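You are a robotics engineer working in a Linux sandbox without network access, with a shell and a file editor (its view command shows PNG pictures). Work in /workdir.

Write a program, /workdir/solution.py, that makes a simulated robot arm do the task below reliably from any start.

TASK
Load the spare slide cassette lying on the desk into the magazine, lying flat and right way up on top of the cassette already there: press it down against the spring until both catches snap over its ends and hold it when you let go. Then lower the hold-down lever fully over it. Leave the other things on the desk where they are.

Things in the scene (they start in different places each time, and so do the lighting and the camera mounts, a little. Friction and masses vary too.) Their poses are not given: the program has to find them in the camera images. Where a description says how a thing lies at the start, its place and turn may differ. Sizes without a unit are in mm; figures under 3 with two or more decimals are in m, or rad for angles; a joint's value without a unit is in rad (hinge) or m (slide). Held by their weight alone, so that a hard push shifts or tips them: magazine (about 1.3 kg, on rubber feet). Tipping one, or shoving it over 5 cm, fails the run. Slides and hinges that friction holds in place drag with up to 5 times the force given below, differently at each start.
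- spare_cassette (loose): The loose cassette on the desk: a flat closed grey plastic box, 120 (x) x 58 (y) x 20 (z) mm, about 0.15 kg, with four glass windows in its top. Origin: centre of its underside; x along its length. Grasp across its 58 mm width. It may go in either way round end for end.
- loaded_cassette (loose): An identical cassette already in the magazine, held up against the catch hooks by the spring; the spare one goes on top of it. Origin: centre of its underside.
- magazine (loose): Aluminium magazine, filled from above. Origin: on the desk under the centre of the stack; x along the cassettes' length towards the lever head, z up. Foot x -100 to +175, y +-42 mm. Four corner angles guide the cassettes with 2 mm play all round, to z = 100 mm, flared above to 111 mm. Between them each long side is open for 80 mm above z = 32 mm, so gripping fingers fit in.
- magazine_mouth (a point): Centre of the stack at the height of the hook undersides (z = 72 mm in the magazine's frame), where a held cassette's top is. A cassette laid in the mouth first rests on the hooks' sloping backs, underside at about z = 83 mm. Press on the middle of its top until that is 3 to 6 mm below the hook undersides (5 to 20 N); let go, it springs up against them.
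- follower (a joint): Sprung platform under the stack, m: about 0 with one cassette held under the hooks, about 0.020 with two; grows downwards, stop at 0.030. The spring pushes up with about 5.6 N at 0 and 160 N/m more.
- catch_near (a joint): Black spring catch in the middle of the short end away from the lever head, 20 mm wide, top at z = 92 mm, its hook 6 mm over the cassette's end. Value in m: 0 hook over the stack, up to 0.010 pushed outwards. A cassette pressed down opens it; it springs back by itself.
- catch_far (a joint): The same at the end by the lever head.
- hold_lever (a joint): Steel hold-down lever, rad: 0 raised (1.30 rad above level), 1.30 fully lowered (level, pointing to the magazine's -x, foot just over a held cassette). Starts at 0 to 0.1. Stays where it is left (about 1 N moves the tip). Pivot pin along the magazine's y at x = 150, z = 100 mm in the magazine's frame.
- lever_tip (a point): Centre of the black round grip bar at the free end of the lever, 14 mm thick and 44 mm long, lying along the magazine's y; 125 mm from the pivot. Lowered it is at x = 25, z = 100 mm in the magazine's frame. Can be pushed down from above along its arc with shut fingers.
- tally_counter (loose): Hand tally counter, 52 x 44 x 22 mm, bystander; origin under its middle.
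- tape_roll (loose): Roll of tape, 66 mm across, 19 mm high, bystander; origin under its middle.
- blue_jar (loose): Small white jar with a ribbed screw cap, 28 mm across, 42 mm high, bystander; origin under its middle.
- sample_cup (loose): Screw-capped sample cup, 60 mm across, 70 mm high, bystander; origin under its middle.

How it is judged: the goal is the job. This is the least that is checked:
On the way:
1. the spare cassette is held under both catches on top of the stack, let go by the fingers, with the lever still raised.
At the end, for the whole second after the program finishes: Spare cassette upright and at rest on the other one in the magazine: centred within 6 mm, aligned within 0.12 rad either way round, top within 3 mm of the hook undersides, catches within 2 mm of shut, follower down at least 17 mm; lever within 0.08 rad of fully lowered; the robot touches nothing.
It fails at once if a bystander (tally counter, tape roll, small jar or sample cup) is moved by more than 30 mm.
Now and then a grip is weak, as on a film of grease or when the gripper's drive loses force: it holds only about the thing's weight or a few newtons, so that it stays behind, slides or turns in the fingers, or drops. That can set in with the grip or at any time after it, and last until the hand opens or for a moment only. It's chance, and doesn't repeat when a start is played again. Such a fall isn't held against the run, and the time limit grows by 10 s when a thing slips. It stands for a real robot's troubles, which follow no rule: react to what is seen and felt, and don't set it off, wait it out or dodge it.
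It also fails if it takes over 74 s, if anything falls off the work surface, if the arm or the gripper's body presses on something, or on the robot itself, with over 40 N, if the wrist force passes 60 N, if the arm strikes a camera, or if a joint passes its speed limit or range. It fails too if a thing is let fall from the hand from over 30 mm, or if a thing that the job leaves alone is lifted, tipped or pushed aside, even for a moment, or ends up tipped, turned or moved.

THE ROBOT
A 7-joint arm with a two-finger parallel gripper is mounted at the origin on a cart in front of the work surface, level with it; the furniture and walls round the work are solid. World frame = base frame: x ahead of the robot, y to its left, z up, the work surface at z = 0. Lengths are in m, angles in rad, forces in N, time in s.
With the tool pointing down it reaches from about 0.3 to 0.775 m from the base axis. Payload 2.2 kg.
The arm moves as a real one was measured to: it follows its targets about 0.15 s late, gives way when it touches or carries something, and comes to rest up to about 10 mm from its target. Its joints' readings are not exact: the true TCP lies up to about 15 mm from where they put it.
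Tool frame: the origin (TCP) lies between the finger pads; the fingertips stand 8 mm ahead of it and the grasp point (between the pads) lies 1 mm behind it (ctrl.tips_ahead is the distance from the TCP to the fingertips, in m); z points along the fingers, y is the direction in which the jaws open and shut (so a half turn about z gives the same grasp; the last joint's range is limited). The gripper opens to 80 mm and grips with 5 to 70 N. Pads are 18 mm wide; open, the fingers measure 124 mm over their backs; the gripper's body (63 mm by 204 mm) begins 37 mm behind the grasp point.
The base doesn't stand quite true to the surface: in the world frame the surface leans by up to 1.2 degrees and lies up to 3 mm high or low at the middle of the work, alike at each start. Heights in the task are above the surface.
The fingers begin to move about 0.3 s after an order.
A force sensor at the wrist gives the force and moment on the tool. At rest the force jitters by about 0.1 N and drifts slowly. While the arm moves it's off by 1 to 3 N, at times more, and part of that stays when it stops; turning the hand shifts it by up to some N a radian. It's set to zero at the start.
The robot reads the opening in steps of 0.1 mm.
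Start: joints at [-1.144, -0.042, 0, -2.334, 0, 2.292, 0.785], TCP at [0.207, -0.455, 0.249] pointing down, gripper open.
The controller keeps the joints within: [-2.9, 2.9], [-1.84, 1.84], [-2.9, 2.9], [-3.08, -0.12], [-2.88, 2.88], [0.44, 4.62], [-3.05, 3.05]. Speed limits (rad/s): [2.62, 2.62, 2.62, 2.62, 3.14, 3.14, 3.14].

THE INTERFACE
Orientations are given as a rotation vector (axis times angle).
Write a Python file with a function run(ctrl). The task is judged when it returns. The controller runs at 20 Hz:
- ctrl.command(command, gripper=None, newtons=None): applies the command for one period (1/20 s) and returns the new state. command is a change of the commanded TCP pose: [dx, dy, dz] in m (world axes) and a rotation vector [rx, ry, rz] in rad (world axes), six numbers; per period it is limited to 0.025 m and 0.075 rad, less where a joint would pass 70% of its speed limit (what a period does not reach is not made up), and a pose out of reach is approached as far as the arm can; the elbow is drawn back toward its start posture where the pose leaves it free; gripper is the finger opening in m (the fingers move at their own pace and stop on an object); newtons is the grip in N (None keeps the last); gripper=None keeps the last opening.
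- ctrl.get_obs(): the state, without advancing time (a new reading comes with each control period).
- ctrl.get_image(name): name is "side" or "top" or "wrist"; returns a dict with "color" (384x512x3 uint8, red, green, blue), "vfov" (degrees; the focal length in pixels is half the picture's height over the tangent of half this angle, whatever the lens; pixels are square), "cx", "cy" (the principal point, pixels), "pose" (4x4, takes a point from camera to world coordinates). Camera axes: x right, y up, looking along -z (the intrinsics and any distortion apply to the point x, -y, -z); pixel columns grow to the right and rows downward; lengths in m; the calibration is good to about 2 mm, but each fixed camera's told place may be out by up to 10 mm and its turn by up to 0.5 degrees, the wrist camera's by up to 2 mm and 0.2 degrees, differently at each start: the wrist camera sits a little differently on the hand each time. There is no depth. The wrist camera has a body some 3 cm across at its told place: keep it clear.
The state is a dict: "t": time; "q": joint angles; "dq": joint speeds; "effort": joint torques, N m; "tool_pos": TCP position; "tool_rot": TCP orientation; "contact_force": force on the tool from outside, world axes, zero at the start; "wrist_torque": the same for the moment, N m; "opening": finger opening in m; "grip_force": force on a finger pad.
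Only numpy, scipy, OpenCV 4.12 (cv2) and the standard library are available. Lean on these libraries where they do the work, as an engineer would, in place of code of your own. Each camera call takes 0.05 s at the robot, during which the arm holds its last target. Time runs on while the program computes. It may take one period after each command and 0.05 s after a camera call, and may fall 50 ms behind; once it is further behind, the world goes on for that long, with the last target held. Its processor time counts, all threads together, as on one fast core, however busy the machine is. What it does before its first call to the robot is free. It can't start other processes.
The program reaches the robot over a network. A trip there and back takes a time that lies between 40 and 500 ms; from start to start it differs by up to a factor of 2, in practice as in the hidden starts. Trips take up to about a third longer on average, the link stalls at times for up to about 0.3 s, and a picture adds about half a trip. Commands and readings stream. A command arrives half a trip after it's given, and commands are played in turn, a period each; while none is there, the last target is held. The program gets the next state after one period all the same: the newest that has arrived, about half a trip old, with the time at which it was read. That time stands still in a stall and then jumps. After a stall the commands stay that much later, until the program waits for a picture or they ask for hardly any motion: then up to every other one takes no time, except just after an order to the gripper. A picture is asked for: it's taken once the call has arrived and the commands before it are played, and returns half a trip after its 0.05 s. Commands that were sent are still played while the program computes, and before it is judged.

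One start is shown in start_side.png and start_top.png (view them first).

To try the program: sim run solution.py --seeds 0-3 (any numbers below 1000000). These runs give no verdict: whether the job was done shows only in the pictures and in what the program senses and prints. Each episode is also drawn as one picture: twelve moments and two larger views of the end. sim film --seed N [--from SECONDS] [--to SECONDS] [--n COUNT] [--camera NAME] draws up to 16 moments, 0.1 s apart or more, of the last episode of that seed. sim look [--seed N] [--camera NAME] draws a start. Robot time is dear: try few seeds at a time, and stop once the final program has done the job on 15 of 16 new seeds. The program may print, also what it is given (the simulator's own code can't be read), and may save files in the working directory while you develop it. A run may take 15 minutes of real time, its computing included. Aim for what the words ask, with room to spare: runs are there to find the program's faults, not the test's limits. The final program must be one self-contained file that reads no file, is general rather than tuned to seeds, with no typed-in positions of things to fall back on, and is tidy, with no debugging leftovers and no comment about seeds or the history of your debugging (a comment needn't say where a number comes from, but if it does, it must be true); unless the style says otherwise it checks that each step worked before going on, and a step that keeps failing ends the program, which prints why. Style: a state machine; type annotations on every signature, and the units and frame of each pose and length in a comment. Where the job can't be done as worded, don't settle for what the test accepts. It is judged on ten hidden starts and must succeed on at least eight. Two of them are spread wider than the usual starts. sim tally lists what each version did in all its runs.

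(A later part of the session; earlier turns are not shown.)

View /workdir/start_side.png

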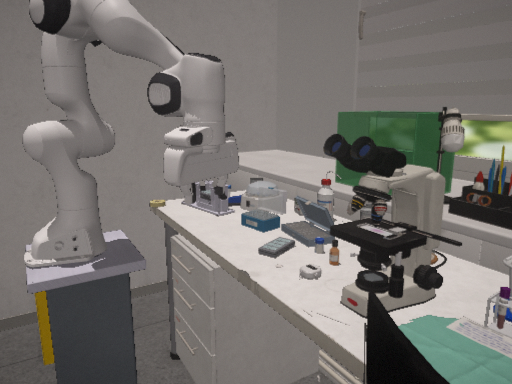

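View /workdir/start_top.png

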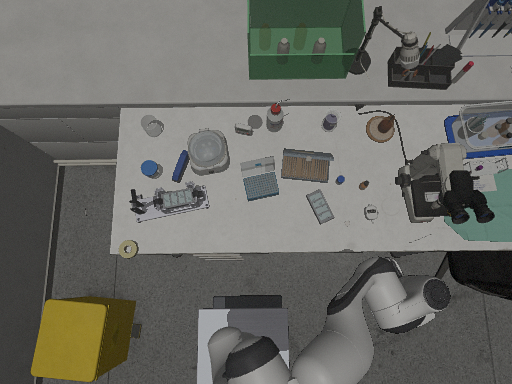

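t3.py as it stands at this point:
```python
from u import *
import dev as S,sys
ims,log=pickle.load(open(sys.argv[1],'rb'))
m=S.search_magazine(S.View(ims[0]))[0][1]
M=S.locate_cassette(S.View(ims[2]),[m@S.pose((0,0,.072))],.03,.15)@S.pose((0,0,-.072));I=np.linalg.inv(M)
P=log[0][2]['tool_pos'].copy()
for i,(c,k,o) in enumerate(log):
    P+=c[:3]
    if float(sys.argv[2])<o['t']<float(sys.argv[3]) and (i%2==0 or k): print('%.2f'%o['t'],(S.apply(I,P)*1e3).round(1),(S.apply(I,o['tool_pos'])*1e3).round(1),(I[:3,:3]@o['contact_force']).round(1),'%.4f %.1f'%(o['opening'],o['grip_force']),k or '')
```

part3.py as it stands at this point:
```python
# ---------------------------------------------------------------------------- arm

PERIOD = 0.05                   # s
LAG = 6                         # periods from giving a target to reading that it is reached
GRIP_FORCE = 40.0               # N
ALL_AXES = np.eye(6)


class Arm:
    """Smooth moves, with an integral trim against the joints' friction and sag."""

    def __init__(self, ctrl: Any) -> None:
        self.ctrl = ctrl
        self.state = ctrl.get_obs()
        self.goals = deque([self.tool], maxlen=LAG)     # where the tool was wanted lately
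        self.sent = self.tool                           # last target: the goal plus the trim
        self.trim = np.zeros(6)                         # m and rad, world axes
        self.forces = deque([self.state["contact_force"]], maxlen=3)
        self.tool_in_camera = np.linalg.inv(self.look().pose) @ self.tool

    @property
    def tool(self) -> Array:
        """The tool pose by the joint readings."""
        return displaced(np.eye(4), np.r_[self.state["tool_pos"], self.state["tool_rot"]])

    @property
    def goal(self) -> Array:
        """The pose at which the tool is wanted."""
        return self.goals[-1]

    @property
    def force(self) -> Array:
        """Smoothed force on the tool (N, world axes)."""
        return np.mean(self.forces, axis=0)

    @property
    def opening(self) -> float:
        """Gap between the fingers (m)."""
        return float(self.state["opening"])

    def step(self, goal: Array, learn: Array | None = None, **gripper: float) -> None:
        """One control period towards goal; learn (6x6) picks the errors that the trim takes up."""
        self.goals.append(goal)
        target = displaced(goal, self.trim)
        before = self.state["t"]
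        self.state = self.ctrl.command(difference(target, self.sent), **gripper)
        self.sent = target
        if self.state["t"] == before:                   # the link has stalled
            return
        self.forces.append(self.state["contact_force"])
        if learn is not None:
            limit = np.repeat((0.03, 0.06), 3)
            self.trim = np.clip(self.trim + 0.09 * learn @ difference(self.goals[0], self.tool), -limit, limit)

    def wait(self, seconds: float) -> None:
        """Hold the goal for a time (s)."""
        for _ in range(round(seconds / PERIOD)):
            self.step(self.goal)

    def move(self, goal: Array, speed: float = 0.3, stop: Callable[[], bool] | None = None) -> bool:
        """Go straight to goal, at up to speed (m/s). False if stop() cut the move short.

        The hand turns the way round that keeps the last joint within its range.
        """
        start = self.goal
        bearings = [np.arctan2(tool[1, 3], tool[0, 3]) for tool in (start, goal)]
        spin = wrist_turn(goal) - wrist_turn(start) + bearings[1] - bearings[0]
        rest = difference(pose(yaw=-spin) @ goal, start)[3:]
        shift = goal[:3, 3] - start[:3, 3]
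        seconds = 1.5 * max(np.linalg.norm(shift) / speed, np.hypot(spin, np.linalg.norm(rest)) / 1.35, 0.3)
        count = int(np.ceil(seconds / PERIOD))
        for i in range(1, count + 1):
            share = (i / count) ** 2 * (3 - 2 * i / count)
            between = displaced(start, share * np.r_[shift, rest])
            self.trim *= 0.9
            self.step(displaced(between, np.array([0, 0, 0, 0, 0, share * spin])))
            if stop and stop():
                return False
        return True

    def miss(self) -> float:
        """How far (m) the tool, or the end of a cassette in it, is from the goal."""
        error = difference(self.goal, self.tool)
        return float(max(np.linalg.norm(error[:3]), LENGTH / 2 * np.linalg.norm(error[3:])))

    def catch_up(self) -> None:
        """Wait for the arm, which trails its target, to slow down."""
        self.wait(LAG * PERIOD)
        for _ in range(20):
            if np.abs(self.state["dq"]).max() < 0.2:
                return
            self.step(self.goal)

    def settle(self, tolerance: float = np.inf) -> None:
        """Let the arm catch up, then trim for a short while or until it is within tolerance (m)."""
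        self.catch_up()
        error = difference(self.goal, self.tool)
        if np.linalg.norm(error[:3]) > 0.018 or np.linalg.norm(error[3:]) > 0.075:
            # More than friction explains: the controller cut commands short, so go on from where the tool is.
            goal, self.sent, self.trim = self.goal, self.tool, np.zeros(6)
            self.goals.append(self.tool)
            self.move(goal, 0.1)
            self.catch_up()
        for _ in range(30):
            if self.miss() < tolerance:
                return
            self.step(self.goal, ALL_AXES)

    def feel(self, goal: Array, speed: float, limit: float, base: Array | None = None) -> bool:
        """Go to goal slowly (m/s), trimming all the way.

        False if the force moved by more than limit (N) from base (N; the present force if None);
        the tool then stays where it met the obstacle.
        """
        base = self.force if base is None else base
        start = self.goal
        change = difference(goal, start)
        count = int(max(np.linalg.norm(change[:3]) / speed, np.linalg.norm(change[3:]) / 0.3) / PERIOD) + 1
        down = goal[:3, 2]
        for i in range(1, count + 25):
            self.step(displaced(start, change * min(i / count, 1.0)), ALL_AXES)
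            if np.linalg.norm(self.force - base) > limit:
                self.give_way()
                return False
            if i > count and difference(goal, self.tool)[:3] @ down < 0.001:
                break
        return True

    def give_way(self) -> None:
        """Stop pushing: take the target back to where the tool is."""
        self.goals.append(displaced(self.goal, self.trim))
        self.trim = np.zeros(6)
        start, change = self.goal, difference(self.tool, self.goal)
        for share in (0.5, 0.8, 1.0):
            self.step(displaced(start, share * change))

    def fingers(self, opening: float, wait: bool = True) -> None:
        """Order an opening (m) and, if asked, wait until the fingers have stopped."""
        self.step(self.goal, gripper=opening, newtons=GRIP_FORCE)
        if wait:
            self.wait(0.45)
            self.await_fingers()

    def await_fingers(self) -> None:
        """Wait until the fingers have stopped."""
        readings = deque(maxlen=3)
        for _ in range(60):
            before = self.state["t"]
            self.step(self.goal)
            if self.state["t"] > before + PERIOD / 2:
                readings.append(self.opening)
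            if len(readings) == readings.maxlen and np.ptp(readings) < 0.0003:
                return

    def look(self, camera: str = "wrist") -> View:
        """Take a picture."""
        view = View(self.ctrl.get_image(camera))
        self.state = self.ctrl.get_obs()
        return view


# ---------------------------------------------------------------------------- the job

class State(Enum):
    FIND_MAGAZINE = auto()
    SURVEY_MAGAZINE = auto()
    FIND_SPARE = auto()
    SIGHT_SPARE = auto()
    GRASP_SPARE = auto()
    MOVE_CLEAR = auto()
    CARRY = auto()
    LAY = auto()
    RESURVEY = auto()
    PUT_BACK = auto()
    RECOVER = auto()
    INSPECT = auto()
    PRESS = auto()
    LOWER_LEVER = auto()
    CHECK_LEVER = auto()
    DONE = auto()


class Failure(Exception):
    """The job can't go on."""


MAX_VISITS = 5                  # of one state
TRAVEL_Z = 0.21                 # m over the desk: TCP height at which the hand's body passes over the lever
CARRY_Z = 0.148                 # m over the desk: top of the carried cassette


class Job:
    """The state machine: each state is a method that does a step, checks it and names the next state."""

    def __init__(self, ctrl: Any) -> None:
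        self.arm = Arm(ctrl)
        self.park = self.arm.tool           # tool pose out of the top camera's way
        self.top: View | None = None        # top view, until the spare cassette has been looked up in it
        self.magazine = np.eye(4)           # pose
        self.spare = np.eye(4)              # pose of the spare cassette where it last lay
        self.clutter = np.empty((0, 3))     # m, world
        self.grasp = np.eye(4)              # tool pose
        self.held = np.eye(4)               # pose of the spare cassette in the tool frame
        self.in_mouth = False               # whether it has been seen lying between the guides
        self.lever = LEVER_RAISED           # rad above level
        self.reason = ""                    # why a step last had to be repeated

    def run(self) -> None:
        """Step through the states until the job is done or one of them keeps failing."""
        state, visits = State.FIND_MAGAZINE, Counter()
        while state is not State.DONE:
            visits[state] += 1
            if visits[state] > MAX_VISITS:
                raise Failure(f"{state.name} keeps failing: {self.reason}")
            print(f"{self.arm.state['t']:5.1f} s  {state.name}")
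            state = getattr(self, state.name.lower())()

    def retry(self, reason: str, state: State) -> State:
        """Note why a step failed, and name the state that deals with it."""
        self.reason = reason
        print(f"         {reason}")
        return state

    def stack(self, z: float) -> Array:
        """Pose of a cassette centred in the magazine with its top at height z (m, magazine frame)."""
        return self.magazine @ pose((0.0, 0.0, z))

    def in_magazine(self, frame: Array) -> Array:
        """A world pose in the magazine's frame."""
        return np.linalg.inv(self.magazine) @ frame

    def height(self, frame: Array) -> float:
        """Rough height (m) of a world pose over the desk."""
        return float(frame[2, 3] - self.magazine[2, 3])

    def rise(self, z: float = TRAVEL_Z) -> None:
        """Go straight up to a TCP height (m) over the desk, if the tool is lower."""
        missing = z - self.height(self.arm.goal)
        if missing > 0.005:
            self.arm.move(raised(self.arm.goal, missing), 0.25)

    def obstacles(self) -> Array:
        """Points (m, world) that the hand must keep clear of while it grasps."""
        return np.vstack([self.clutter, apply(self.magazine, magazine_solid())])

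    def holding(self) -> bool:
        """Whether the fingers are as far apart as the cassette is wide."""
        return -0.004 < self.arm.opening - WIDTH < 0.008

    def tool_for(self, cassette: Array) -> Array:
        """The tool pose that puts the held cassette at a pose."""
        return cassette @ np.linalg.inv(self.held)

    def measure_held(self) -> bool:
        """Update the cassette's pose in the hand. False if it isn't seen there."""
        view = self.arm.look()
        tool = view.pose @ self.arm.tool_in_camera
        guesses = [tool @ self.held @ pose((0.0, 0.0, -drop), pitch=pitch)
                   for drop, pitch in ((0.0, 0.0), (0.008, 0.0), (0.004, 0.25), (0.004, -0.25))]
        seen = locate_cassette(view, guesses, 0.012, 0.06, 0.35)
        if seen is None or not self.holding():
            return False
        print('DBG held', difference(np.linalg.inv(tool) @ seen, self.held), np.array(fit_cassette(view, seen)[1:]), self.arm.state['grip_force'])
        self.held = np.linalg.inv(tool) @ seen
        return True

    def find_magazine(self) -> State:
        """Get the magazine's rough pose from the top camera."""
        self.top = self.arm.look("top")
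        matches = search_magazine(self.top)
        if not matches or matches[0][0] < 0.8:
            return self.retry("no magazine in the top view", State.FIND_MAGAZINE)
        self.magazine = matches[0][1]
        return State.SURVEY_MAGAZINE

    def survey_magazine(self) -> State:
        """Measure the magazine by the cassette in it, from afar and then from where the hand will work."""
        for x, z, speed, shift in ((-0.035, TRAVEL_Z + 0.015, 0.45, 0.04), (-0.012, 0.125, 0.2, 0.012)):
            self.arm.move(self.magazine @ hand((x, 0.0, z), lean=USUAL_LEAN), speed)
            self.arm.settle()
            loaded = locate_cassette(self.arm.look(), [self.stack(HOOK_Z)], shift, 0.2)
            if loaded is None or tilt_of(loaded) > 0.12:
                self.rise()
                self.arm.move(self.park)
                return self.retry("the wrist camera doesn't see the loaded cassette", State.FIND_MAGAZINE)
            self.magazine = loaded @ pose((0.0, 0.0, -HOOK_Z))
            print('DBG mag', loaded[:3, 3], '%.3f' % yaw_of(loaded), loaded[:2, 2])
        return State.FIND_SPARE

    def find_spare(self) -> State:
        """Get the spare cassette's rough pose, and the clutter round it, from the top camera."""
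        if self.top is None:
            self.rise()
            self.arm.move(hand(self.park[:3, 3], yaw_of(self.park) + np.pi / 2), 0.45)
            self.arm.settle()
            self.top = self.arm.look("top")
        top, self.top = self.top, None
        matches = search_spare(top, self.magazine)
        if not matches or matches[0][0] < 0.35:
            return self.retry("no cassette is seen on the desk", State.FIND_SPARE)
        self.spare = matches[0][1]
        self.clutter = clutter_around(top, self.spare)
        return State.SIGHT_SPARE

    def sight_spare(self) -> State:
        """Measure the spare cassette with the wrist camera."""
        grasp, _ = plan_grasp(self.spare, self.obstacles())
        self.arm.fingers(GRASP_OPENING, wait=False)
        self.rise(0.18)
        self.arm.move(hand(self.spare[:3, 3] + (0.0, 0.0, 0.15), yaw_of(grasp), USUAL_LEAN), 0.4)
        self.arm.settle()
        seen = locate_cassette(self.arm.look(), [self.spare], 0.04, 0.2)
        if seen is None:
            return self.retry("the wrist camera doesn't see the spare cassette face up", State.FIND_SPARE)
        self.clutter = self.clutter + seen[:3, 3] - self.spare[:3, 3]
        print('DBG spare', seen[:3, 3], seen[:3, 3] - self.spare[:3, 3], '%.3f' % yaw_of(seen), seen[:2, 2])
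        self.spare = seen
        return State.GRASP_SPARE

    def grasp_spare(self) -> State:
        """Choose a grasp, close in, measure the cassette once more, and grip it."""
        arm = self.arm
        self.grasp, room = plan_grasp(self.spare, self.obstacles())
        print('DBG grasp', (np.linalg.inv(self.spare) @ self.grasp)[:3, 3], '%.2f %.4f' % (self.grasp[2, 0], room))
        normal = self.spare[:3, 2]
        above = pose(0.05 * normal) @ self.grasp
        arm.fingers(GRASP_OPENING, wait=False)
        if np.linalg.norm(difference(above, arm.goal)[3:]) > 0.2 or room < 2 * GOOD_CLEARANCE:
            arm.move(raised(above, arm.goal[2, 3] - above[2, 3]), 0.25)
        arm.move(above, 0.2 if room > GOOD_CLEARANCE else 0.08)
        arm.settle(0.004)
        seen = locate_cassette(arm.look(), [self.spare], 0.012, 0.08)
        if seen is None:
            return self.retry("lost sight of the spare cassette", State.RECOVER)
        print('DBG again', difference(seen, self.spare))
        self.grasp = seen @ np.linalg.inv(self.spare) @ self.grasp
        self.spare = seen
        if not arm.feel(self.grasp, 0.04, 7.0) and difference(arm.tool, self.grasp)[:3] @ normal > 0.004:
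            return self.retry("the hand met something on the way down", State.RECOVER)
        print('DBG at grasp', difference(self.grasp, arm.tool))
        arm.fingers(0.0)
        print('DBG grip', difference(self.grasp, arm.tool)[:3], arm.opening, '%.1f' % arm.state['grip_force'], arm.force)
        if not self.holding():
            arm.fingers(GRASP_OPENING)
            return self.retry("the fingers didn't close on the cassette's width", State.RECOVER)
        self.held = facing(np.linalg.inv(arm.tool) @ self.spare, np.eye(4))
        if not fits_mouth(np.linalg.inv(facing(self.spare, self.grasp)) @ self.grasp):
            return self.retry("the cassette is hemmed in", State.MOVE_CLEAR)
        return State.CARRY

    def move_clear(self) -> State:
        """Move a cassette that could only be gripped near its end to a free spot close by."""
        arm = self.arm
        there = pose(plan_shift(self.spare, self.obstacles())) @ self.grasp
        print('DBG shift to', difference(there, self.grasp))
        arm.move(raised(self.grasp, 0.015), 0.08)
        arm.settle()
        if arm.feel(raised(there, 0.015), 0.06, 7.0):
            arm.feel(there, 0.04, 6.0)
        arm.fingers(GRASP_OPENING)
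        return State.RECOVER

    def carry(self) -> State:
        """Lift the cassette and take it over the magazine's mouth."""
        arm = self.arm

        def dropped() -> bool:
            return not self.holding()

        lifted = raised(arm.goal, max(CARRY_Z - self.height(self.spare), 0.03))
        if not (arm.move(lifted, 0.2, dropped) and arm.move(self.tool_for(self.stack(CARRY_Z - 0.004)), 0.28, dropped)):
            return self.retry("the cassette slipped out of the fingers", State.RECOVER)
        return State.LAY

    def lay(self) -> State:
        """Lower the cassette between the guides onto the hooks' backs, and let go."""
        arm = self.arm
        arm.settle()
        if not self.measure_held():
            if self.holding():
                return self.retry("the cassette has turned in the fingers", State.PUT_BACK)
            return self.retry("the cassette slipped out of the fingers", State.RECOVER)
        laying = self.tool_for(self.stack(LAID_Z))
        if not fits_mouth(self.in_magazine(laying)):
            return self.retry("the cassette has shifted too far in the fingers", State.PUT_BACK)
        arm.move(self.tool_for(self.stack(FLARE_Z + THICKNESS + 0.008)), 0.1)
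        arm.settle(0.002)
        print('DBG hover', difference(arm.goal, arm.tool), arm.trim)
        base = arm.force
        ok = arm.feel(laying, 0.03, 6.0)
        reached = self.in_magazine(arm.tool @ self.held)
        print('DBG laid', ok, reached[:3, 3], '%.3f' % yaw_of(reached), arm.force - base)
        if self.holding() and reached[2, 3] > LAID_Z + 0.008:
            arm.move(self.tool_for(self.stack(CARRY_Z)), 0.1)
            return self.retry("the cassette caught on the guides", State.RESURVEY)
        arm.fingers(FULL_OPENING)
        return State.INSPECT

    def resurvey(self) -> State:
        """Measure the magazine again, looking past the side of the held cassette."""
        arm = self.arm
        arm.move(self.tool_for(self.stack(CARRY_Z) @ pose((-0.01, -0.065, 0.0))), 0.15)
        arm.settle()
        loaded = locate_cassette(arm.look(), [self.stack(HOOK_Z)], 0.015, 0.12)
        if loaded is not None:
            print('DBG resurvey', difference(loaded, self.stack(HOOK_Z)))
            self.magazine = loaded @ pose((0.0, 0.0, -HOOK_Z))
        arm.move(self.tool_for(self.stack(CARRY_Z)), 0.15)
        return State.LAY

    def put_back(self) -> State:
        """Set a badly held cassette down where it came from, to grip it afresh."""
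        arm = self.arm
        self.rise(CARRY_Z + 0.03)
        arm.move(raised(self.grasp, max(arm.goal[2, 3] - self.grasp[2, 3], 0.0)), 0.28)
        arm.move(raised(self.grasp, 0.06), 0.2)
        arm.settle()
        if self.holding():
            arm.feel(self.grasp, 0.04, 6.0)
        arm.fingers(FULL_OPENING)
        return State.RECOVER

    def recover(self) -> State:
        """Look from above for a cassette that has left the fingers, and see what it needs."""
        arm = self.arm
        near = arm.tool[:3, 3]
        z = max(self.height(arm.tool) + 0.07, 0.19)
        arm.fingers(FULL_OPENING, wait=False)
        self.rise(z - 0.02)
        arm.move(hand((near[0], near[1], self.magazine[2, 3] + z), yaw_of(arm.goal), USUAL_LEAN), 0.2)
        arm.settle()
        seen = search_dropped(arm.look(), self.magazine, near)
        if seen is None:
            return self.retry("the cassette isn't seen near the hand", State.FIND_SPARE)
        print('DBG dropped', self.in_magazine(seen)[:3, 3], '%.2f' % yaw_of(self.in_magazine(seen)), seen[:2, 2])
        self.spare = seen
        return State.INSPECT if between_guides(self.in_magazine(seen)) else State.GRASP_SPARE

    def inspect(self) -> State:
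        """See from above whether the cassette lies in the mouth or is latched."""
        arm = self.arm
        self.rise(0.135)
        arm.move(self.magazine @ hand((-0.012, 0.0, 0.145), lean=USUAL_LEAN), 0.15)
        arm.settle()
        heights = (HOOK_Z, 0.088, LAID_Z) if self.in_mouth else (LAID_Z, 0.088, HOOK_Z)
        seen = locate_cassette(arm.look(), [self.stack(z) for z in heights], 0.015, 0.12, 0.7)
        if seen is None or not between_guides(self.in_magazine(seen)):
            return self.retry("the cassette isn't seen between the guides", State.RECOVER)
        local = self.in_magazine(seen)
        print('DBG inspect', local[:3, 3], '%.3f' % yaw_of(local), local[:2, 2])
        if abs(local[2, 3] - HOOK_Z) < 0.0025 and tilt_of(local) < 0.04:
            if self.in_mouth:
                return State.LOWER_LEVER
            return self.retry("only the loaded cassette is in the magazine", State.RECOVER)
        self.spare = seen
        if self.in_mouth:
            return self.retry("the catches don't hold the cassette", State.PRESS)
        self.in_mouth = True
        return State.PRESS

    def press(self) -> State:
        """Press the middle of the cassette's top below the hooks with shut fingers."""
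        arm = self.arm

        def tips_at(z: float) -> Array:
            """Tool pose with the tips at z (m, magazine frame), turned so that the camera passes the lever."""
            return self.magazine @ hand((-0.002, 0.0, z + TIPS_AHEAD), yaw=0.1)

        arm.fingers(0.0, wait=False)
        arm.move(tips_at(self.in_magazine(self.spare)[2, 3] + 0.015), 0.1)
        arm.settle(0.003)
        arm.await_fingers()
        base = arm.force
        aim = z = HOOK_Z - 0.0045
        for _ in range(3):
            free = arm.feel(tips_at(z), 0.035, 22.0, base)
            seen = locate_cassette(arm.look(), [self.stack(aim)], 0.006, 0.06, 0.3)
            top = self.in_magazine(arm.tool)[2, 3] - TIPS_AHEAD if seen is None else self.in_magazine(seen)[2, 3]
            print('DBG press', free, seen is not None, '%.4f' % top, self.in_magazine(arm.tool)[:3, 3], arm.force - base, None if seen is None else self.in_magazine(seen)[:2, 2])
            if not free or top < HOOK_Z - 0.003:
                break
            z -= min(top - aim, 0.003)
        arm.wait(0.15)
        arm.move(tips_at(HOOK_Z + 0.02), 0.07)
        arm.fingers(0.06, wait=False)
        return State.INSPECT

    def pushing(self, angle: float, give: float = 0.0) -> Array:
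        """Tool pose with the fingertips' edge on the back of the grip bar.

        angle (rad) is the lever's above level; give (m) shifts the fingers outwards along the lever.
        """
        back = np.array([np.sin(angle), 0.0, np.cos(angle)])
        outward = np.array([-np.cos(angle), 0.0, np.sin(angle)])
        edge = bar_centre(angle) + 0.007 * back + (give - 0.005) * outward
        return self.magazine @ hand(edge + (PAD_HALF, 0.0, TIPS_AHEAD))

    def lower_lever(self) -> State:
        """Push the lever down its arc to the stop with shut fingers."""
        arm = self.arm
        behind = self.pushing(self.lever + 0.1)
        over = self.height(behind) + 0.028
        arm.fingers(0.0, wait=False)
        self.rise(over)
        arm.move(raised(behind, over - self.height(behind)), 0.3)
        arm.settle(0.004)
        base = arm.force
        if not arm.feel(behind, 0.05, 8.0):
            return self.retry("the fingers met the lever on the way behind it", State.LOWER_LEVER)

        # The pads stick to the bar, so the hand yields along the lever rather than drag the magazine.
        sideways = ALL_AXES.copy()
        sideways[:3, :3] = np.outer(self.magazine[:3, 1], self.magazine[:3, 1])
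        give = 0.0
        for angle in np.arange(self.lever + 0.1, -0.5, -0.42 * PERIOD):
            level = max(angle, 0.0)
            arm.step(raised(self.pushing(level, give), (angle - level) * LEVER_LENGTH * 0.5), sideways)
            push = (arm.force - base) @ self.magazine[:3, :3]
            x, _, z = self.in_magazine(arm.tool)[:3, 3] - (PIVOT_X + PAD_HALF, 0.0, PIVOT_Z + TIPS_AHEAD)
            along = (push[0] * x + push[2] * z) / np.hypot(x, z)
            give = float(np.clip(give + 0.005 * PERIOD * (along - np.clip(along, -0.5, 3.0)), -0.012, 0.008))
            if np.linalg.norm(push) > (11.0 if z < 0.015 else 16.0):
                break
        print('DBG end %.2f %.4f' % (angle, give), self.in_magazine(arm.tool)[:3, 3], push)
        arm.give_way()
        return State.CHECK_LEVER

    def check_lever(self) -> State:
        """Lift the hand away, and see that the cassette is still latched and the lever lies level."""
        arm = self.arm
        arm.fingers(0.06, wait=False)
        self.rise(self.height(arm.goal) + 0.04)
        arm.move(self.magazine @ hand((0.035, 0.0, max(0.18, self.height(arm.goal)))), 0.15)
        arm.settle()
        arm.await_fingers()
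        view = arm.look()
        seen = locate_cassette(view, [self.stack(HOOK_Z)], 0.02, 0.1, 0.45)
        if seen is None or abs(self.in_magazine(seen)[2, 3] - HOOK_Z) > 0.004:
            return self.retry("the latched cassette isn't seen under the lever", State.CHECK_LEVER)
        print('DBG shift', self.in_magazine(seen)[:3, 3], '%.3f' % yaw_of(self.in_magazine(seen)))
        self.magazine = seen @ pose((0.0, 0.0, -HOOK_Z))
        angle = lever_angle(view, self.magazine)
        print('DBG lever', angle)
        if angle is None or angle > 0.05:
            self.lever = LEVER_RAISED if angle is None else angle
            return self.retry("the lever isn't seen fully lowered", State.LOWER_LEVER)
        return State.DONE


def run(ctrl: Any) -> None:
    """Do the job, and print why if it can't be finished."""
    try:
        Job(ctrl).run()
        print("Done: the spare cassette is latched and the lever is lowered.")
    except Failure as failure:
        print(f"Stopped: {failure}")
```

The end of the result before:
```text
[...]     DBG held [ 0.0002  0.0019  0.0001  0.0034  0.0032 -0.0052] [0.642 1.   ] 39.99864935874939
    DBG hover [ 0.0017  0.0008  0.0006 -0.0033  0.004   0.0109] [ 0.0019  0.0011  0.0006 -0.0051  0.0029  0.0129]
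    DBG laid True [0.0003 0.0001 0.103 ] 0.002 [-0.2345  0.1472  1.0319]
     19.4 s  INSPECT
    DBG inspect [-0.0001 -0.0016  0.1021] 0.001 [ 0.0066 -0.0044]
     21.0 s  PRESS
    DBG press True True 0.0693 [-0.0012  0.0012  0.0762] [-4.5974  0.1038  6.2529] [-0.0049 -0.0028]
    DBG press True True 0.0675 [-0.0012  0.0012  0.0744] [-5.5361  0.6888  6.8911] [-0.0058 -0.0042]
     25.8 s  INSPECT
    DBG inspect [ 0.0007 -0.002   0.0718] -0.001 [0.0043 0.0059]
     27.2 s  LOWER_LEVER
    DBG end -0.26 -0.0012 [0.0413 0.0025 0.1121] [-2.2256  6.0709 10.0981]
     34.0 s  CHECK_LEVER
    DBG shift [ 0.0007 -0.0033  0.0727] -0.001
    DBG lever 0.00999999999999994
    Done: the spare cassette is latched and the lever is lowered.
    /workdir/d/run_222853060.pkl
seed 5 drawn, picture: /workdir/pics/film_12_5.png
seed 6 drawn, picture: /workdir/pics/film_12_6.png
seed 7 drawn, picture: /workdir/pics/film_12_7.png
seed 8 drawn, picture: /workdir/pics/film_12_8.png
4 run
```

```bash
cd /workdir; sed -i 's/ims\[0\]/ims[1]/; s/ims\[2\]/ims[3]/' t3.py; python3 t3.py d/run_222854307.pkl 16.5 18.7; echo; python3 t3.py d/run_222854307.pkl 34.5 40;echo; python3 t3.py d/run_222852820.pkl 11 19 | awk '{print $1,$(NF-1),$NF}' | tr '\n' ';'
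```

```text
16.52 [ -0.5   2.4 136.1] [ -1.9  -0.5 127.2] [-0.7  0.4 -1.2] 0.0578 40.0 
16.62 [ -0.6   2.7 136.3] [ -1.8  -0.2 127.9] [-1.1  0.4 -1.8] 0.0578 40.0 
16.73 [ -0.7   2.9 133.6] [ -1.8   0.1 128.5] [-0.9  0.6 -1.6] 0.0578 40.0 
16.82 [ -0.8   3.1 130.8] [ -1.9   0.4 129.1] [-0.7  0.5 -1.6] 0.0578 40.0 
16.93 [ -0.9   3.3 127.8] [ -2.    0.7 129.7] [-0.8  0.5 -1.2] 0.0578 40.0 
17.02 [ -1.    3.3 124.4] [ -2.1   1.  130. ] [-1.1  0.8 -1.5] 0.0578 40.0 
17.05 [ -1.    3.4 120.4] [ -2.1   1.2 130. ] [-1.   0.7 -1.3] 0.0578 40.0 
17.23 [ -1.    3.4 117.5] [ -2.3   3.2 128.5] [-0.8  0.9 -1.4] 0.0578 40.0 
17.32 [ -1.1   2.9 112.8] [ -2.4   4.5 127.5] [-0.5  1.  -1.8] 0.0578 40.0 
17.43 [ -1.1   2.3 107.7] [ -2.4   5.9 126.2] [-0.3  0.8 -1.5] 0.0578 40.0 
17.52 [ -1.1   1.4 102.4] [ -2.3   6.7 124.3] [-0.4  0.2 -1.5] 0.0578 40.0 
17.62 [-1.1  0.4 97. ] [ -2.2   7.1 121.1] [-0.9  0.7 -1.8] 0.0578 40.0 
17.73 [-1.2 -0.7 91.6] [ -2.1   7.4 116.8] [-0.4  0.1 -1.2] 0.0578 40.0 
17.82 [-1.2 -1.7 86.6] [ -2.1   6.  113.7] [-0.3 -1.5  1. ] 0.0578 40.0 
17.92 [-1.3 -2.5 83. ] [ -2.    4.2 110.5] [-1.6 -2.6  2.2] 0.0578 40.0 
18.02 [-1.6  0.2 94.7] [ -1.7   3.  107.6] [-0.2 -2.6  0.2] 0.0578 40.0 
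18.12 [ -1.9   3.4 108.6] [ -1.7   2.7 102.1] [-1.  -3.1 -0.5] 0.0578 40.0 
18.23 [ -1.9   3.1 112.3] [-1.7  2.7 94.2] [-1.1 -1.3 -1.7] 0.0578 40.0 
18.32 [ -2.1   2.5 120.8] [-1.7  2.3 88.1] [-0.8  1.5  2.8] 0.0578 40.0 
18.42 [ -2.3   1.8 130.3] [-1.7  1.4 87.2] [-0.5  1.3 -0.7] 0.0578 40.0 
18.52 [ -2.4   1.3 136.8] [-2.4 -0.4 91.8] [-0.   4.4 -1.8] 0.0578 40.0 
18.62 [ -2.6   0.2 137.8] [-2.2 -0.4 99.2] [-0.7  2.2 -2.3] 0.0578 40.0 

34.55 [143.9  -0.5 230.1] [142.2   3.3 243.9] [ 0.3  0.3 -0.2] 0.0004 0.0 
34.65 [144.2  -1.  227.5] [142.    4.3 238.8] [-0.   0.6  0.3] 0.0004 0.0 
34.75 [144.5  -1.7 227.2] [142.    4.8 234.1] [-0.6  0.3 -0. ] 0.0004 0.0 
34.85 [144.8  -2.4 227. ] [142.3   4.2 229.9] [-0.5  0.6 -0.4] 0.0004 0.0 
34.95 [145.1  -3.  226.8] [142.7   3.4 227.5] [-0.4  0.8 -0.4] 0.0004 0.0 
35.04 [140.1  -3.4 225.9] [143.    2.5 227.3] [-0.8  0.5  0.5] 0.0004 0.0 
35.13 [135.2  -3.7 224.9] [143.3   1.7 227.7] [-0.3  0.7  0.2] 0.0004 0.0 
35.23 [130.3  -3.8 223.8] [142.4   0.6 228. ] [0.2 0.4 0.3] 0.0004 0.0 
35.35 [125.4  -3.6 222.5] [137.3  -1.1 227.3] [-0.7  0.2  0.2] 0.0004 0.0 
35.45 [120.6  -3.3 221. ] [131.9  -2.  225.6] [-0.5 -0.2  0.1] 0.0004 0.0 
35.55 [115.9  -2.8 219.2] [127.5  -2.5 223.8] [1.1 1.5 1.8] 0.0004 1.2 
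35.65 [111.2  -2.2 217.3] [125.3  -2.7 222.7] [1.9 1.4 2.1] 0.0004 1.2 
35.75 [106.7  -1.5 215.2] [121.9  -2.9 221. ] [1.8 1.2 2.4] 0.0004 1.2 
35.84 [102.2  -0.9 212.9] [117.5  -2.9 219. ] [1.2 1.5 2.4] 0.0004 1.2 
35.95 [ 97.8  -0.2 210.5] [112.1  -2.8 216.6] [0.8 1.4 2.9] 0.0004 1.4 
36.04 [ 93.5   0.4 207.8] [107.9  -2.6 214.7] [0.5 1.6 3.5] 0.0004 1.5 
36.15 [ 89.4   1.  204.9] [103.3  -2.4 212.4] [0.8 1.1 3.7] 0.0004 1.5 
36.24 [ 85.3   1.5 201.9] [ 99.5  -2.1 210.3] [ 1.  -0.5  3.9] 0.0004 1.5 
36.35 [ 81.4   2.  198.8] [ 95.3  -1.7 207.8] [ 1.  -1.4  1.9] 0.0004 1.5 
36.40 [ 77.7   2.4 195.4] [ 93.4  -1.5 206.7] [ 1.2 -1.5  1.3] 0.0004 1.5 
36.40 [ 74.    2.3 191.9] [ 93.4  -1.5 206.7] [ 1.2 -1.5  1.3] 0.0004 1.5 
36.65 [ 70.6   2.3 188.3] [ 85.2   0.2 201.2] [ 1.5 -2.4  1.2] 0.0004 1.4 
36.73 [ 67.2   2.4 184.5] [ 84.3   0.5 200.4] [ 1.4 -2.3  1.3] 0.0004 1.4 
36.84 [ 64.1   2.4 180.6] [ 83.5   0.6 199.8] [ 2.  -2.6  1.7] 0.0004 1.4 
36.93 [ 61.1   2.3 176.5] [ 81.    1.2 197.9] [ 2.9 -1.4  1.7] 0.0004 1.4 
37.03 [ 58.4   2.2 172.3] [ 77.    1.7 194.4] [ 1.6 -2.   2.4] 0.0004 1.4 
37.15 [ 55.7   1.9 168. ] [ 72.5   1.9 189.7] [ 0.6 -1.9  2.3] 0.0004 1.4 
37.25 [ 53.3   1.7 163.6] [ 69.1   1.8 185.8] [ 1.  -1.9  2.1] 0.0004 1.4 
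37.34 [ 51.    1.4 159.1] [ 66.2   1.8 182.3] [ 0.9 -1.9  2. ] 0.0004 1.4 
37.45 [ 48.9   1.2 154.6] [ 63.1   1.8 178. ] [ 0.8 -2.   2.3] 0.0004 1.4 
37.55 [ 47.    0.9 149.9] [ 60.3   1.8 173.9] [ 1.1 -1.2  2.4] 0.0004 1.4 
37.64 [ 45.3   0.7 145.2] [ 57.8   1.7 169.9] [ 1.3 -1.2  3. ] 0.0004 1.4 
37.73 [ 43.9   0.4 140.4] [ 55.5   1.7 165.8] [ 0.6 -1.5  2.5] 0.0004 1.4 
37.85 [ 42.6   0.2 135.5] [ 52.8   1.6 160.5] [ 0.3 -1.8  2.8] 0.0004 1.4 
37.95 [ 41.5  -0.1 130.6] [ 50.7   1.6 155.8] [ 0.5 -0.1  3.1] 0.0004 1.4 
38.04 [ 40.6  -0.3 125.6] [ 49.    1.6 151.5] [-0.   0.2  2.7] 0.0004 1.4 
38.15 [ 40.   -0.5 120.7] [ 47.2   1.6 146.3] [ 0.  -0.   2.8] 0.0004 1.4 
38.25 [ 39.5  -0.8 115.6] [ 45.7   1.5 141.4] [ 0.2 -0.3  2.8] 0.0004 1.4 
38.35 [ 39.5  -1.  112.2] [ 44.5   1.5 136.5] [-1.1  0.5  2.7] 0.0004 1.4 
38.45 [ 39.5  -1.1 109.6] [ 43.4   1.5 131.5] [-1.   0.5  3. ] 0.0004 1.4 
38.55 [ 39.6  -1.3 107. ] [ 42.6   1.5 126.4] [-0.6  1.1  2.7] 0.0004 1.4 
38.65 [ 39.7  -1.5 104.4] [ 42.    1.5 121.4] [-0.7  0.5  3.3] 0.0004 1.4 
38.74 [ 39.7  -1.7 101.7] [ 41.7   1.5 117.5] [-1.7  0.5  2.5] 0.0004 1.4 
38.85 [39.8 -1.8 99.1] [ 41.5   1.5 114. ] [-1.   1.3  3.2] 0.0004 1.4 
38.93 [39.9 -2.  96.5] [ 41.5   1.5 112. ] [-1.1  1.1  2.7] 0.0004 1.5 
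39.05 [39.9 -2.1 93.9] [ 41.5   1.4 111.3] [-1.8  6.2 12.8] 0.0004 6.1 
39.15 [ 40.7  -0.4 101.9] [ 41.5   1.4 111.2] [-2.1  6.9 15.9] 0.0004 7.8 
39.23 [ 41.5   1.4 111.2] [ 41.5   1.4 111.1] [-2.3  7.8 18.9] 0.0004 9.4 
39.29 [ 41.5   1.4 111.2] [ 41.5   1.4 111. ] [-2.5  8.8 21.3] 0.0004 10.5 {'gripper': 0.06, 'newtons': 40.0}
39.35 [ 41.5   1.3 112.6] [ 41.5   1.4 110.9] [-2.7  9.5 23.4] 0.0004 11.6 
39.45 [ 41.2   1.1 121.6] [ 41.5   1.3 110.9] [-2.8 10.5 25.2] 0.0004 12.7 
39.55 [ 40.9   0.9 134.5] [ 41.5   1.3 111.3] [-1.8  6.9 10. ] 0.0004 4.9 
39.64 [ 40.6   0.6 146.2] [ 41.5   1.3 111.4] [-1.4  5.9  7.9] 0.0004 3.9 
39.74 [ 40.4   0.5 151.2] [ 41.5   1.3 111.7] [-0.9  1.6  0.1] 0.0004 0.3 
39.85 [ 39.6   0.5 154.9] [ 41.6  -1.1 114.7] [-0.4  1.6 -0.6] 0.0021 0.0 
39.94 [ 37.5   0.5 163.3] [ 41.5  -4.1 122.6] [-0.4 -0.1 -1.7] 0.0097 0.0 

11.08 0.0720 0.0;11.18 0.0720 0.0;11.28 0.0692 0.0;11.37 0.0620 1.3;11.37 0.0620 1.3;11.37 0.0620 1.3;11.68 0.0578 40.0;11.78 0.0578 40.0;11.88 0.0578 40.0;11.93 0.0578 40.0;12.08 0.0578 40.0;12.18 0.0578 40.0;12.28 0.0578 40.0;12.38 0.0578 40.0;12.47 0.0578 40.0;12.58 0.0578 40.0;12.68 0.0578 40.0;12.78 0.0578 40.0;12.88 0.0578 40.0;12.97 0.0578 40.0;13.08 0.0578 40.0;13.18 0.0578 40.0;13.28 0.0579 26.5;13.38 0.0579 26.4;13.47 0.0579 26.4;13.57 0.0579 26.4;13.68 0.0579 26.4;13.78 0.0579 26.4;13.88 0.0579 26.4;13.97 0.0579 26.4;14.07 0.0579 26.4;14.18 0.0579 26.4;14.28 0.0579 26.4;14.38 0.0579 26.4;14.48 0.0579 26.4;14.58 0.0579 26.4;14.66 0.0579 26.4;14.78 0.0579 26.4;15.22 0.0579 26.4;15.35 0.0579 26.4;15.46 0.0579 26.4;15.56 0.0579 26.4;15.65 0.0579 26.4;15.75 0.0579 26.4;15.85 0.0579 26.4;15.96 0.0579 26.4;16.05 0.0579 26.4;16.16 0.0579 26.4;16.25 0.0579 26.4;16.35 0.0579 26.4;16.44 0.0579 26.4;16.55 0.0579 26.4;16.65 0.0579 26.4;16.75 0.0579 26.4;16.86 0.0579 26.4;16.96 0.0579 26.4;17.05 0.0579 26.4;17.16 0.0579 26.4;17.26 0.0579 26.4;17.35 0.0579 26.4;17.45 0.0579 26.4;17.56 0.0579 26.4;17.64 0.0579 26.4;17.73 0.0579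 26.4;17.86 0.0579 26.4;17.94 0.0579 26.4;18.05 0.0579 26.4;18.15 0.0579 26.4;18.25 0.0579 26.4;18.34 0.0579 26.4;18.40 'newtons': 40.0};18.46 0.0579 26.4;18.54 0.0579 26.4;18.65 0.0579 26.4;18.75 0.0579 26.4;18.86 0.0619 0.0;18.95 0.0702 0.0;
```

```bash
cd /workdir; python3 - <<'E'
s=open('part3.py').read()
a=s.index("    def feel(");b=s.index("    def give_way")
s=s[:a]+'''    def feel(self, goal: Array, speed: float, limit: float, base: Array | None = None) -> bool:
        """Go to goal slowly (m/s), trimming all the way and slowing down when off the line.

        False if the force moved by more than limit (N) from base (N; the present force if None);
        the tool then stays where it met the obstacle.
        """
        base = self.force if base is None else base
        start = self.goal
        change = difference(goal, start)
        length = max(float(np.linalg.norm(change[:3])), 1e-4)
        heading = np.r_[change[:3] / length, 0.0, 0.0, 0.0]
        along = np.outer(heading, heading)
        done, overtime = 0.0, 0                         # m, periods
        while overtime < 25:
            push = np.linalg.norm(self.force - base)
            if push > limit:
                self.give_way()
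                return False
            touching = push > 3.0                       # trimming sideways would only drag things along
            off_line = 0.0 if touching else extent((ALL_AXES - along) @ difference(self.goal, self.tool))
            done = min(done + speed * PERIOD * np.interp(off_line, (0.0015, 0.004), (1.0, 0.25)), length)
            self.step(displaced(start, change * done / length), along if touching else ALL_AXES)
            overtime += done == length
            if overtime and difference(goal, self.tool) @ heading < 0.001:
                break
        return True

'''+s[b:]
a=s.index("    def miss(");b=s.index("    def catch_up")
s=s[:a]+s[b:]
s=s.replace("if self.miss() < tolerance","if extent(difference(self.goal, self.tool)) < tolerance")
s=s.replace('''class Arm:''','''def extent(error: Array) -> float:
    """How far (m) a pose error (m, rad) puts the tool, or the end of a cassette in it, out."""
    return float(max(np.linalg.norm(error[:3]), LENGTH / 2 * np.linalg.norm(error[3:])))


class Arm:''')
s=s.replace("CARRY_Z = 0.148","CARRY_Z = 0.160").replace("self.stack(CARRY_Z - 0.004)","self.stack(CARRY_Z)")
s=s.replace("lifted = raised(arm.goal, max(CARRY_Z - self.height(self.spare), 0.03))","lifted = raised(arm.goal, max(CARRY_Z - 0.01 - self.height(self.spare), 0.04))")
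s=s.replace('''        arm.move(self.tool_for(self.stack(FLARE_Z + THICKNESS + 0.008)), 0.1)
        arm.settle(0.002)
        print('DBG hover', difference(arm.goal, arm.tool), arm.trim)
        base = arm.force
        ok = arm.feel(laying, 0.03, 6.0)
''','''        arm.move(self.tool_for(self.stack(CARRY_Z - 0.004)), 0.1)
        base = arm.force
        ok = arm.feel(laying, 0.028, 7.0)
''').replace("reached[2, 3] > LAID_Z + 0.008:","reached[2, 3] > LAID_Z + 0.013:")
a=s.index("        aim = z = HOOK_Z");b=s.index("        arm.wait(0.15)\n        arm.move(tips_at(HOOK_Z + 0.02)")
s=s[:a]+'''        aim = HOOK_Z - 0.0045                   # for the cassette's top
        z = aim - 0.001                         # for the tips; the pads give a little
        free = arm.feel(tips_at(z + 0.008), 0.035, 20.0, base)
        for _ in range(3 if free else 0):
            free = arm.feel(tips_at(z), 0.012, 20.0, base)
            view = arm.look()
            seen = locate_cassette(view, [self.stack(aim)], 0.006, 0.06, 0.3)
            tips = self.in_magazine(view.pose @ arm.tool_in_camera)[2, 3] - TIPS_AHEAD
            top = tips if seen is None else min(self.in_magazine(seen)[2, 3], tips + 0.004)
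            print('DBG press', free, seen is not None, '%.4f %.4f' % (top, tips), arm.force - base, None if seen is None else self.in_magazine(seen)[:2, 2])
            if not free or top < HOOK_Z - 0.003:
                break
            z = tips - (top - aim)
'''+s[b:]
a=s.index("        for angle in np.arange(self.lever");b=s.index("        return State.CHECK_LEVER\n\n    def check")
s=s[:a]+'''        for angle in np.arange(self.lever + 0.1, 0.0, -0.42 * PERIOD):
            arm.step(self.pushing(angle, give), sideways)
            push = (arm.force - base) @ self.magazine[:3, :3]       # N, magazine frame
            x, _, z = self.in_magazine(arm.tool)[:3, 3] - (PIVOT_X + PAD_HALF, 0.0, PIVOT_Z + TIPS_AHEAD)
            outwards = (push[0] * x + push[2] * z) / np.hypot(x, z)
            give = np.clip(give + 0.005 * PERIOD * (outwards - np.clip(outwards, -0.5, 3.0)), -0.012, 0.008)
            if np.linalg.norm(push) > 16.0:
                arm.give_way()
                return State.CHECK_LEVER
        arm.catch_up()
        ok = arm.feel(raised(arm.goal, -0.012), 0.01, 10.0, base)
        print('DBG end', ok, '%.4f' % give, self.in_magazine(arm.tool)[:3, 3], arm.force - base)
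'''+s[b:]
s=s.replace('''        arm.fingers(0.06, wait=False)
        self.rise(self.height(arm.goal) + 0.04)''','''        arm.fingers(0.06, wait=False)
        self.rise(self.height(arm.tool) + 0.04)''')
open('part3.py','w').write(s)
E
cat > inj.py <<'E'

_run2 = run
def run(ctrl):
    """test harness: force the fingers open once, at a chosen period after the first grip"""
    class Q:
        n=None; done=False
        def get_obs(s): return ctrl.get_obs()
        def get_image(s,n): return ctrl.get_image(n)
        def command(s,c,**k):
            o=ctrl.get_obs()
            if s.n is None and o['grip_force']>20 and o['opening']>.05: s.n=0
            if s.n is not None and not s.done:
                s.n+=1
                if s.n==WHEN: k=dict(gripper=.061); print('INJECT',o['t'],o['tool_pos'])
                if s.n==WHEN+6 and not k: k=dict(gripper=0.,newtons=40.)
                if s.n>=WHEN+6: s.done=True
            return ctrl.command(c,**k)
    _run2(Q())
E
cat part1.py part2.py part3.py wrap.py > dev.py
for w in 8 38 50; do (cat dev.py inj.py; echo "WHEN=$w") > inj$w.py; done
sim run inj8.py --seeds 9 & sim run inj38.py --seeds 11 & sim run inj50.py --seeds 14 & wait
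```

```text
seed 9: ran (47.27 s, 0.72 s of it while the program computed)
  peaks (forces smoothed over 0.04 s; joint_speed as a share of its limit): {'wrist_N': 13.45, 'joint_speed': 0.27}
  printed:
      0.1 s  FIND_MAGAZINE
      0.2 s  SURVEY_MAGAZINE
    DBG mag [0.5024 0.1069 0.0766] 1.740 [-0.0225  0.0313]
    DBG mag [0.5018 0.1096 0.0769] 1.744 [-0.0258  0.0241]
      5.6 s  FIND_SPARE
      5.6 s  SIGHT_SPARE
    DBG spare [ 0.5063 -0.3132  0.0299] [-0.0062 -0.0107  0.0099] 1.419 [-0.0127  0.0381]
      8.3 s  GRASP_SPARE
    DBG grasp [-0.     -0.     -0.0076] 0.06 0.0173
    DBG again [0.0005 0.0019 0.0001 0.0066 0.0001 0.0012]
    DBG at grasp [ 0.0001  0.0002  0.0001  0.0011 -0.0007 -0.0032]
    DBG grip [-0.0014  0.0012  0.    ] 0.057783 40.0 [-0.7804  0.1468 -0.5562]
     12.4 s  CARRY
    INJECT 12.6167 [ 0.5084 -0.3127  0.0224]
             the cassette slipped out of the fingers
     13.5 s  RECOVER
    DBG dropped [-0.4272  0.0453  0.0141] -0.15 [-0.0063  0.0424]
     15.0 s  GRASP_SPARE
    DBG grasp [ 0.      0.     -0.0076] 0.06 0.0107
    DBG again [ 0.001   0.0031  0.0003  0.0087 -0.0055  0.0035]
    DBG at grasp [ 0.0002  0.0007 -0.0007  0.0032 -0.0025 -0.0015]
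    DBG grip [-0.0013  0.0015 -0.0003] 0.057783 40.0 [-0.6421 -0.0001 -0.5182]
     19.9 s  CARRY
     23.2 s  LAY
    DBG held [ 0.001   0.0026 -0.0001 -0.0034  0.0024 -0.0034] [0.6591 0.9915] 39.99664485454559
    DBG laid True [0.0003 0.0005 0.1038] -0.009 [-0.2635  0.0346 -0.1534]
     27.8 s  INSPECT
    DBG inspect [-0.0002 -0.0005  0.103 ] -0.011 [0.0021 0.0001]
     29.3 s  PRESS
    DBG press True True 0.0677 0.0667 [-2.0628  0.3878  6.7784] [-0.0083  0.0004]
     34.9 s  INSPECT
    DBG inspect [ 0.0004 -0.0021  0.0722] 0.000 [-0.0003  0.0012]
     36.2 s  LOWER_LEVER
    DBG end False -0.0002 [ 0.0404 -0.      0.1123] [-3.9327 -0.7945 12.3002]
     44.3 s  CHECK_LEVER
    DBG shift [ 0.0003 -0.0034  0.0729] 0.000
    DBG lever -5.551115123125783e-17
    Done: the spare cassette is latched and the lever is lowered.
    /workdir/d/run_222986767.pkl
seed 11: ran (48.42 s, 0.81 s of it while the program computed)
  peaks (forces smoothed over 0.04 s; joint_speed as a share of its limit): {'wrist_N': 16.31, 'joint_speed': 0.31}
  printed:
      0.1 s  FIND_MAGAZINE
      0.3 s  SURVEY_MAGAZINE
    DBG mag [0.4549 0.0581 0.0757] 1.295 [-0.0189  0.0147]
    DBG mag [0.4547 0.0608 0.0756] 1.296 [-0.0254  0.0229]
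      5.3 s  FIND_SPARE
      5.3 s  SIGHT_SPARE
    DBG spare [ 0.5092 -0.3037  0.0294] [ 0.0142 -0.0062  0.0094] -0.607 [-0.0148  0.0253]
      8.6 s  GRASP_SPARE
    DBG grasp [-0.      0.     -0.0076] 0.13 0.0295
    DBG again [ 0.0007  0.0019 -0.0002 -0.0033  0.001   0.0034]
    DBG at grasp [-0.      0.0002 -0.0004  0.0013 -0.0014  0.0002]
    DBG grip [-0.0017  0.001   0.0007] 0.057783 40.0 [-0.3139  0.2371  0.8669]
     12.8 s  CARRY
    INJECT 14.5333 [ 0.5113 -0.2557  0.1378]
             the cassette slipped out of the fingers
     15.4 s  RECOVER
    DBG dropped [-0.1674 -0.0728  0.0185] -0.57 [-0.0197  0.0267]
     17.2 s  GRASP_SPARE
    DBG grasp [-0.016   0.     -0.0076] 0.10 0.0096
    DBG again [-0.0021  0.0034 -0.0014  0.0023  0.0032  0.0036]
    DBG at grasp [-0.0003 -0.0001  0.0004 -0.0029  0.0006  0.0044]
    DBG grip [-0.0019  0.0001  0.0018] 0.057783 39.9 [ 0.0938  0.4177 -0.7912]
     22.4 s  CARRY
     24.4 s  LAY
    DBG held [ 0.0008  0.0022  0.0002  0.0007  0.0024 -0.0089] [0.8466 1.    ] 39.9035918712616
    DBG laid True [ 0.0003 -0.0003  0.1034] 0.001 [-0.2484  1.429   0.4679]
     29.4 s  INSPECT
    DBG inspect [-0.0001 -0.0014  0.1031] 0.001 [-0.0008 -0.0017]
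     30.8 s  PRESS
    DBG press True True 0.0669 0.0667 [-2.7474  1.2552  6.0544] [ 0.008  -0.0083]
     36.1 s  INSPECT
    DBG inspect [ 0.0009 -0.0021  0.0719] -0.002 [ 0.0036 -0.0022]
     37.5 s  LOWER_LEVER
    DBG end False -0.0025 [ 0.0422 -0.0002  0.1128] [-5.2611 -1.7224 11.9338]
     45.3 s  CHECK_LEVER
    DBG shift [ 0.0008 -0.0034  0.0727] -0.001
    DBG lever 0.019999999999999934
    Done: the spare cassette is latched and the lever is lowered.
    /workdir/d/run_222990209.pkl
seed 9 drawn, picture: /workdir/pics/film_14_9.png
1 run
seed 11 drawn, picture: /workdir/pics/film_15_11.png
1 run
seed 14: stopped at 74.00 s: out of time (74.0 s, 4.17 s of it while the program computed)
  peaks (forces smoothed over 0.04 s; joint_speed as a share of its limit): {'wrist_N': 17.25, 'joint_speed': 0.5}
  printed:
      0.1 s  FIND_MAGAZINE
      0.3 s  SURVEY_MAGAZINE
    DBG mag [0.5457 0.1614 0.0772] 1.791 [-0.0281  0.0234]
    DBG mag [0.5448 0.1638 0.0772] 1.792 [-0.0224  0.0242]
      5.8 s  FIND_SPARE
      5.8 s  SIGHT_SPARE
    DBG spare [ 0.5176 -0.1785  0.0281] [ 0.0076 -0.016   0.0081] -0.771 [-0.014   0.0227]
     10.0 s  GRASP_SPARE
    DBG grasp [-0.016  -0.     -0.0085] 0.03 0.0074
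    DBG again [-0.0003  0.0013  0.0001  0.0063 -0.0081  0.0015]
    DBG at grasp [-0.0001 -0.     -0.0002 -0.0008 -0.0003  0.0002]
    DBG grip [-0.0019  0.0003  0.0011] 0.057783 40.0 [-0.4113  0.3178  0.4524]
     14.6 s  CARRY
    INJECT 16.9833 [ 0.5221 -0.0876  0.1418]
             the cassette slipped out of the fingers
     18.0 s  RECOVER
    DBG dropped [-0.0288  0.0009  0.0702] -0.00 [-0.0305  0.0069]
     19.8 s  GRASP_SPARE
    DBG grasp [ 0.024   0.     -0.0076] 0.11 0.0061
             lost sight of the spare cassette
     26.4 s  RECOVER
    DBG dropped [0.0264 0.0012 0.0727] 0.00 [-0.0368  0.0129]
     27.9 s  GRASP_SPARE
    DBG grasp [-0.024  -0.     -0.0076] 0.08 0.0042
    DBG again [ 0.0014  0.0004 -0.0005 -0.0094  0.0078  0.0007]
    DBG at grasp [ 0.0001 -0.0003  0.0006 -0.0029 -0.0009  0.0012]
    DBG grip [-0.0011 -0.0006  0.0026] 0.057783 40.0 [-2.1732 -0.744   3.3219]
     37.7 s  CARRY
     38.8 s  LAY
    DBG held [ 0.0012  0.0022  0.0005 -0.0028 -0.0068 -0.0012] [0.6648 0.7548] 39.97619032859802
    DBG laid True [-0.0003 -0.0001  0.1028] -0.000 [ 0.2673 -0.1621 -0.3496]
     44.5 s  INSPECT
    DBG inspect [ 0.0021 -0.0031  0.0827] -0.008 [ 0.0806 -0.003 ]
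     46.0 s  PRESS
    DBG press True True 0.0663 0.0668 [-1.785  -0.7337  6.2431] [0.0434 0.0162]
     51.6 s  INSPECT
    DBG inspect [ 0.0028 -0.0029  0.0828] -0.005 [0.0776 0.0058]
             the catches don't hold the cassette
     53.0 s  PRESS
    DBG press True True 0.0660 0.0668 [-1.3524 -1.1272  6.3184] [0.028  0.0187]
     57.9 s  INSPECT
    DBG inspect [ 0.0029 -0.0029  0.083 ] -0.006 [0.0753 0.0026]
             the catches don't hold the cassette
     59.3 s  PRESS
    DBG press True True 0.0667 0.0669 [-1.2729 -1.1096  6.038 ] [0.0614 0.0093]
     64.3 s  INSPECT
    DBG inspect [ 0.0028 -0.0029  0.0828] -0.005 [0.0786 0.0046]
             the catches don't hold the cassette
     65.7 s  PRESS
    DBG press True True 0.0665 0.0669 [-1.2735 -1.3458  6.286 ] [0.057  0.0179]
     70.6 s  INSPECT
    DBG inspect [ 0.0029 -0.0029  0.083 ] -0.006 [0.0749 0.0024]
             the catches don't hold the cassette
     72.0 s  PRESS
    /workdir/d/run_223017398.pkl
seed 14 drawn, picture: /workdir/pics/film_13_14.png
1 run
```

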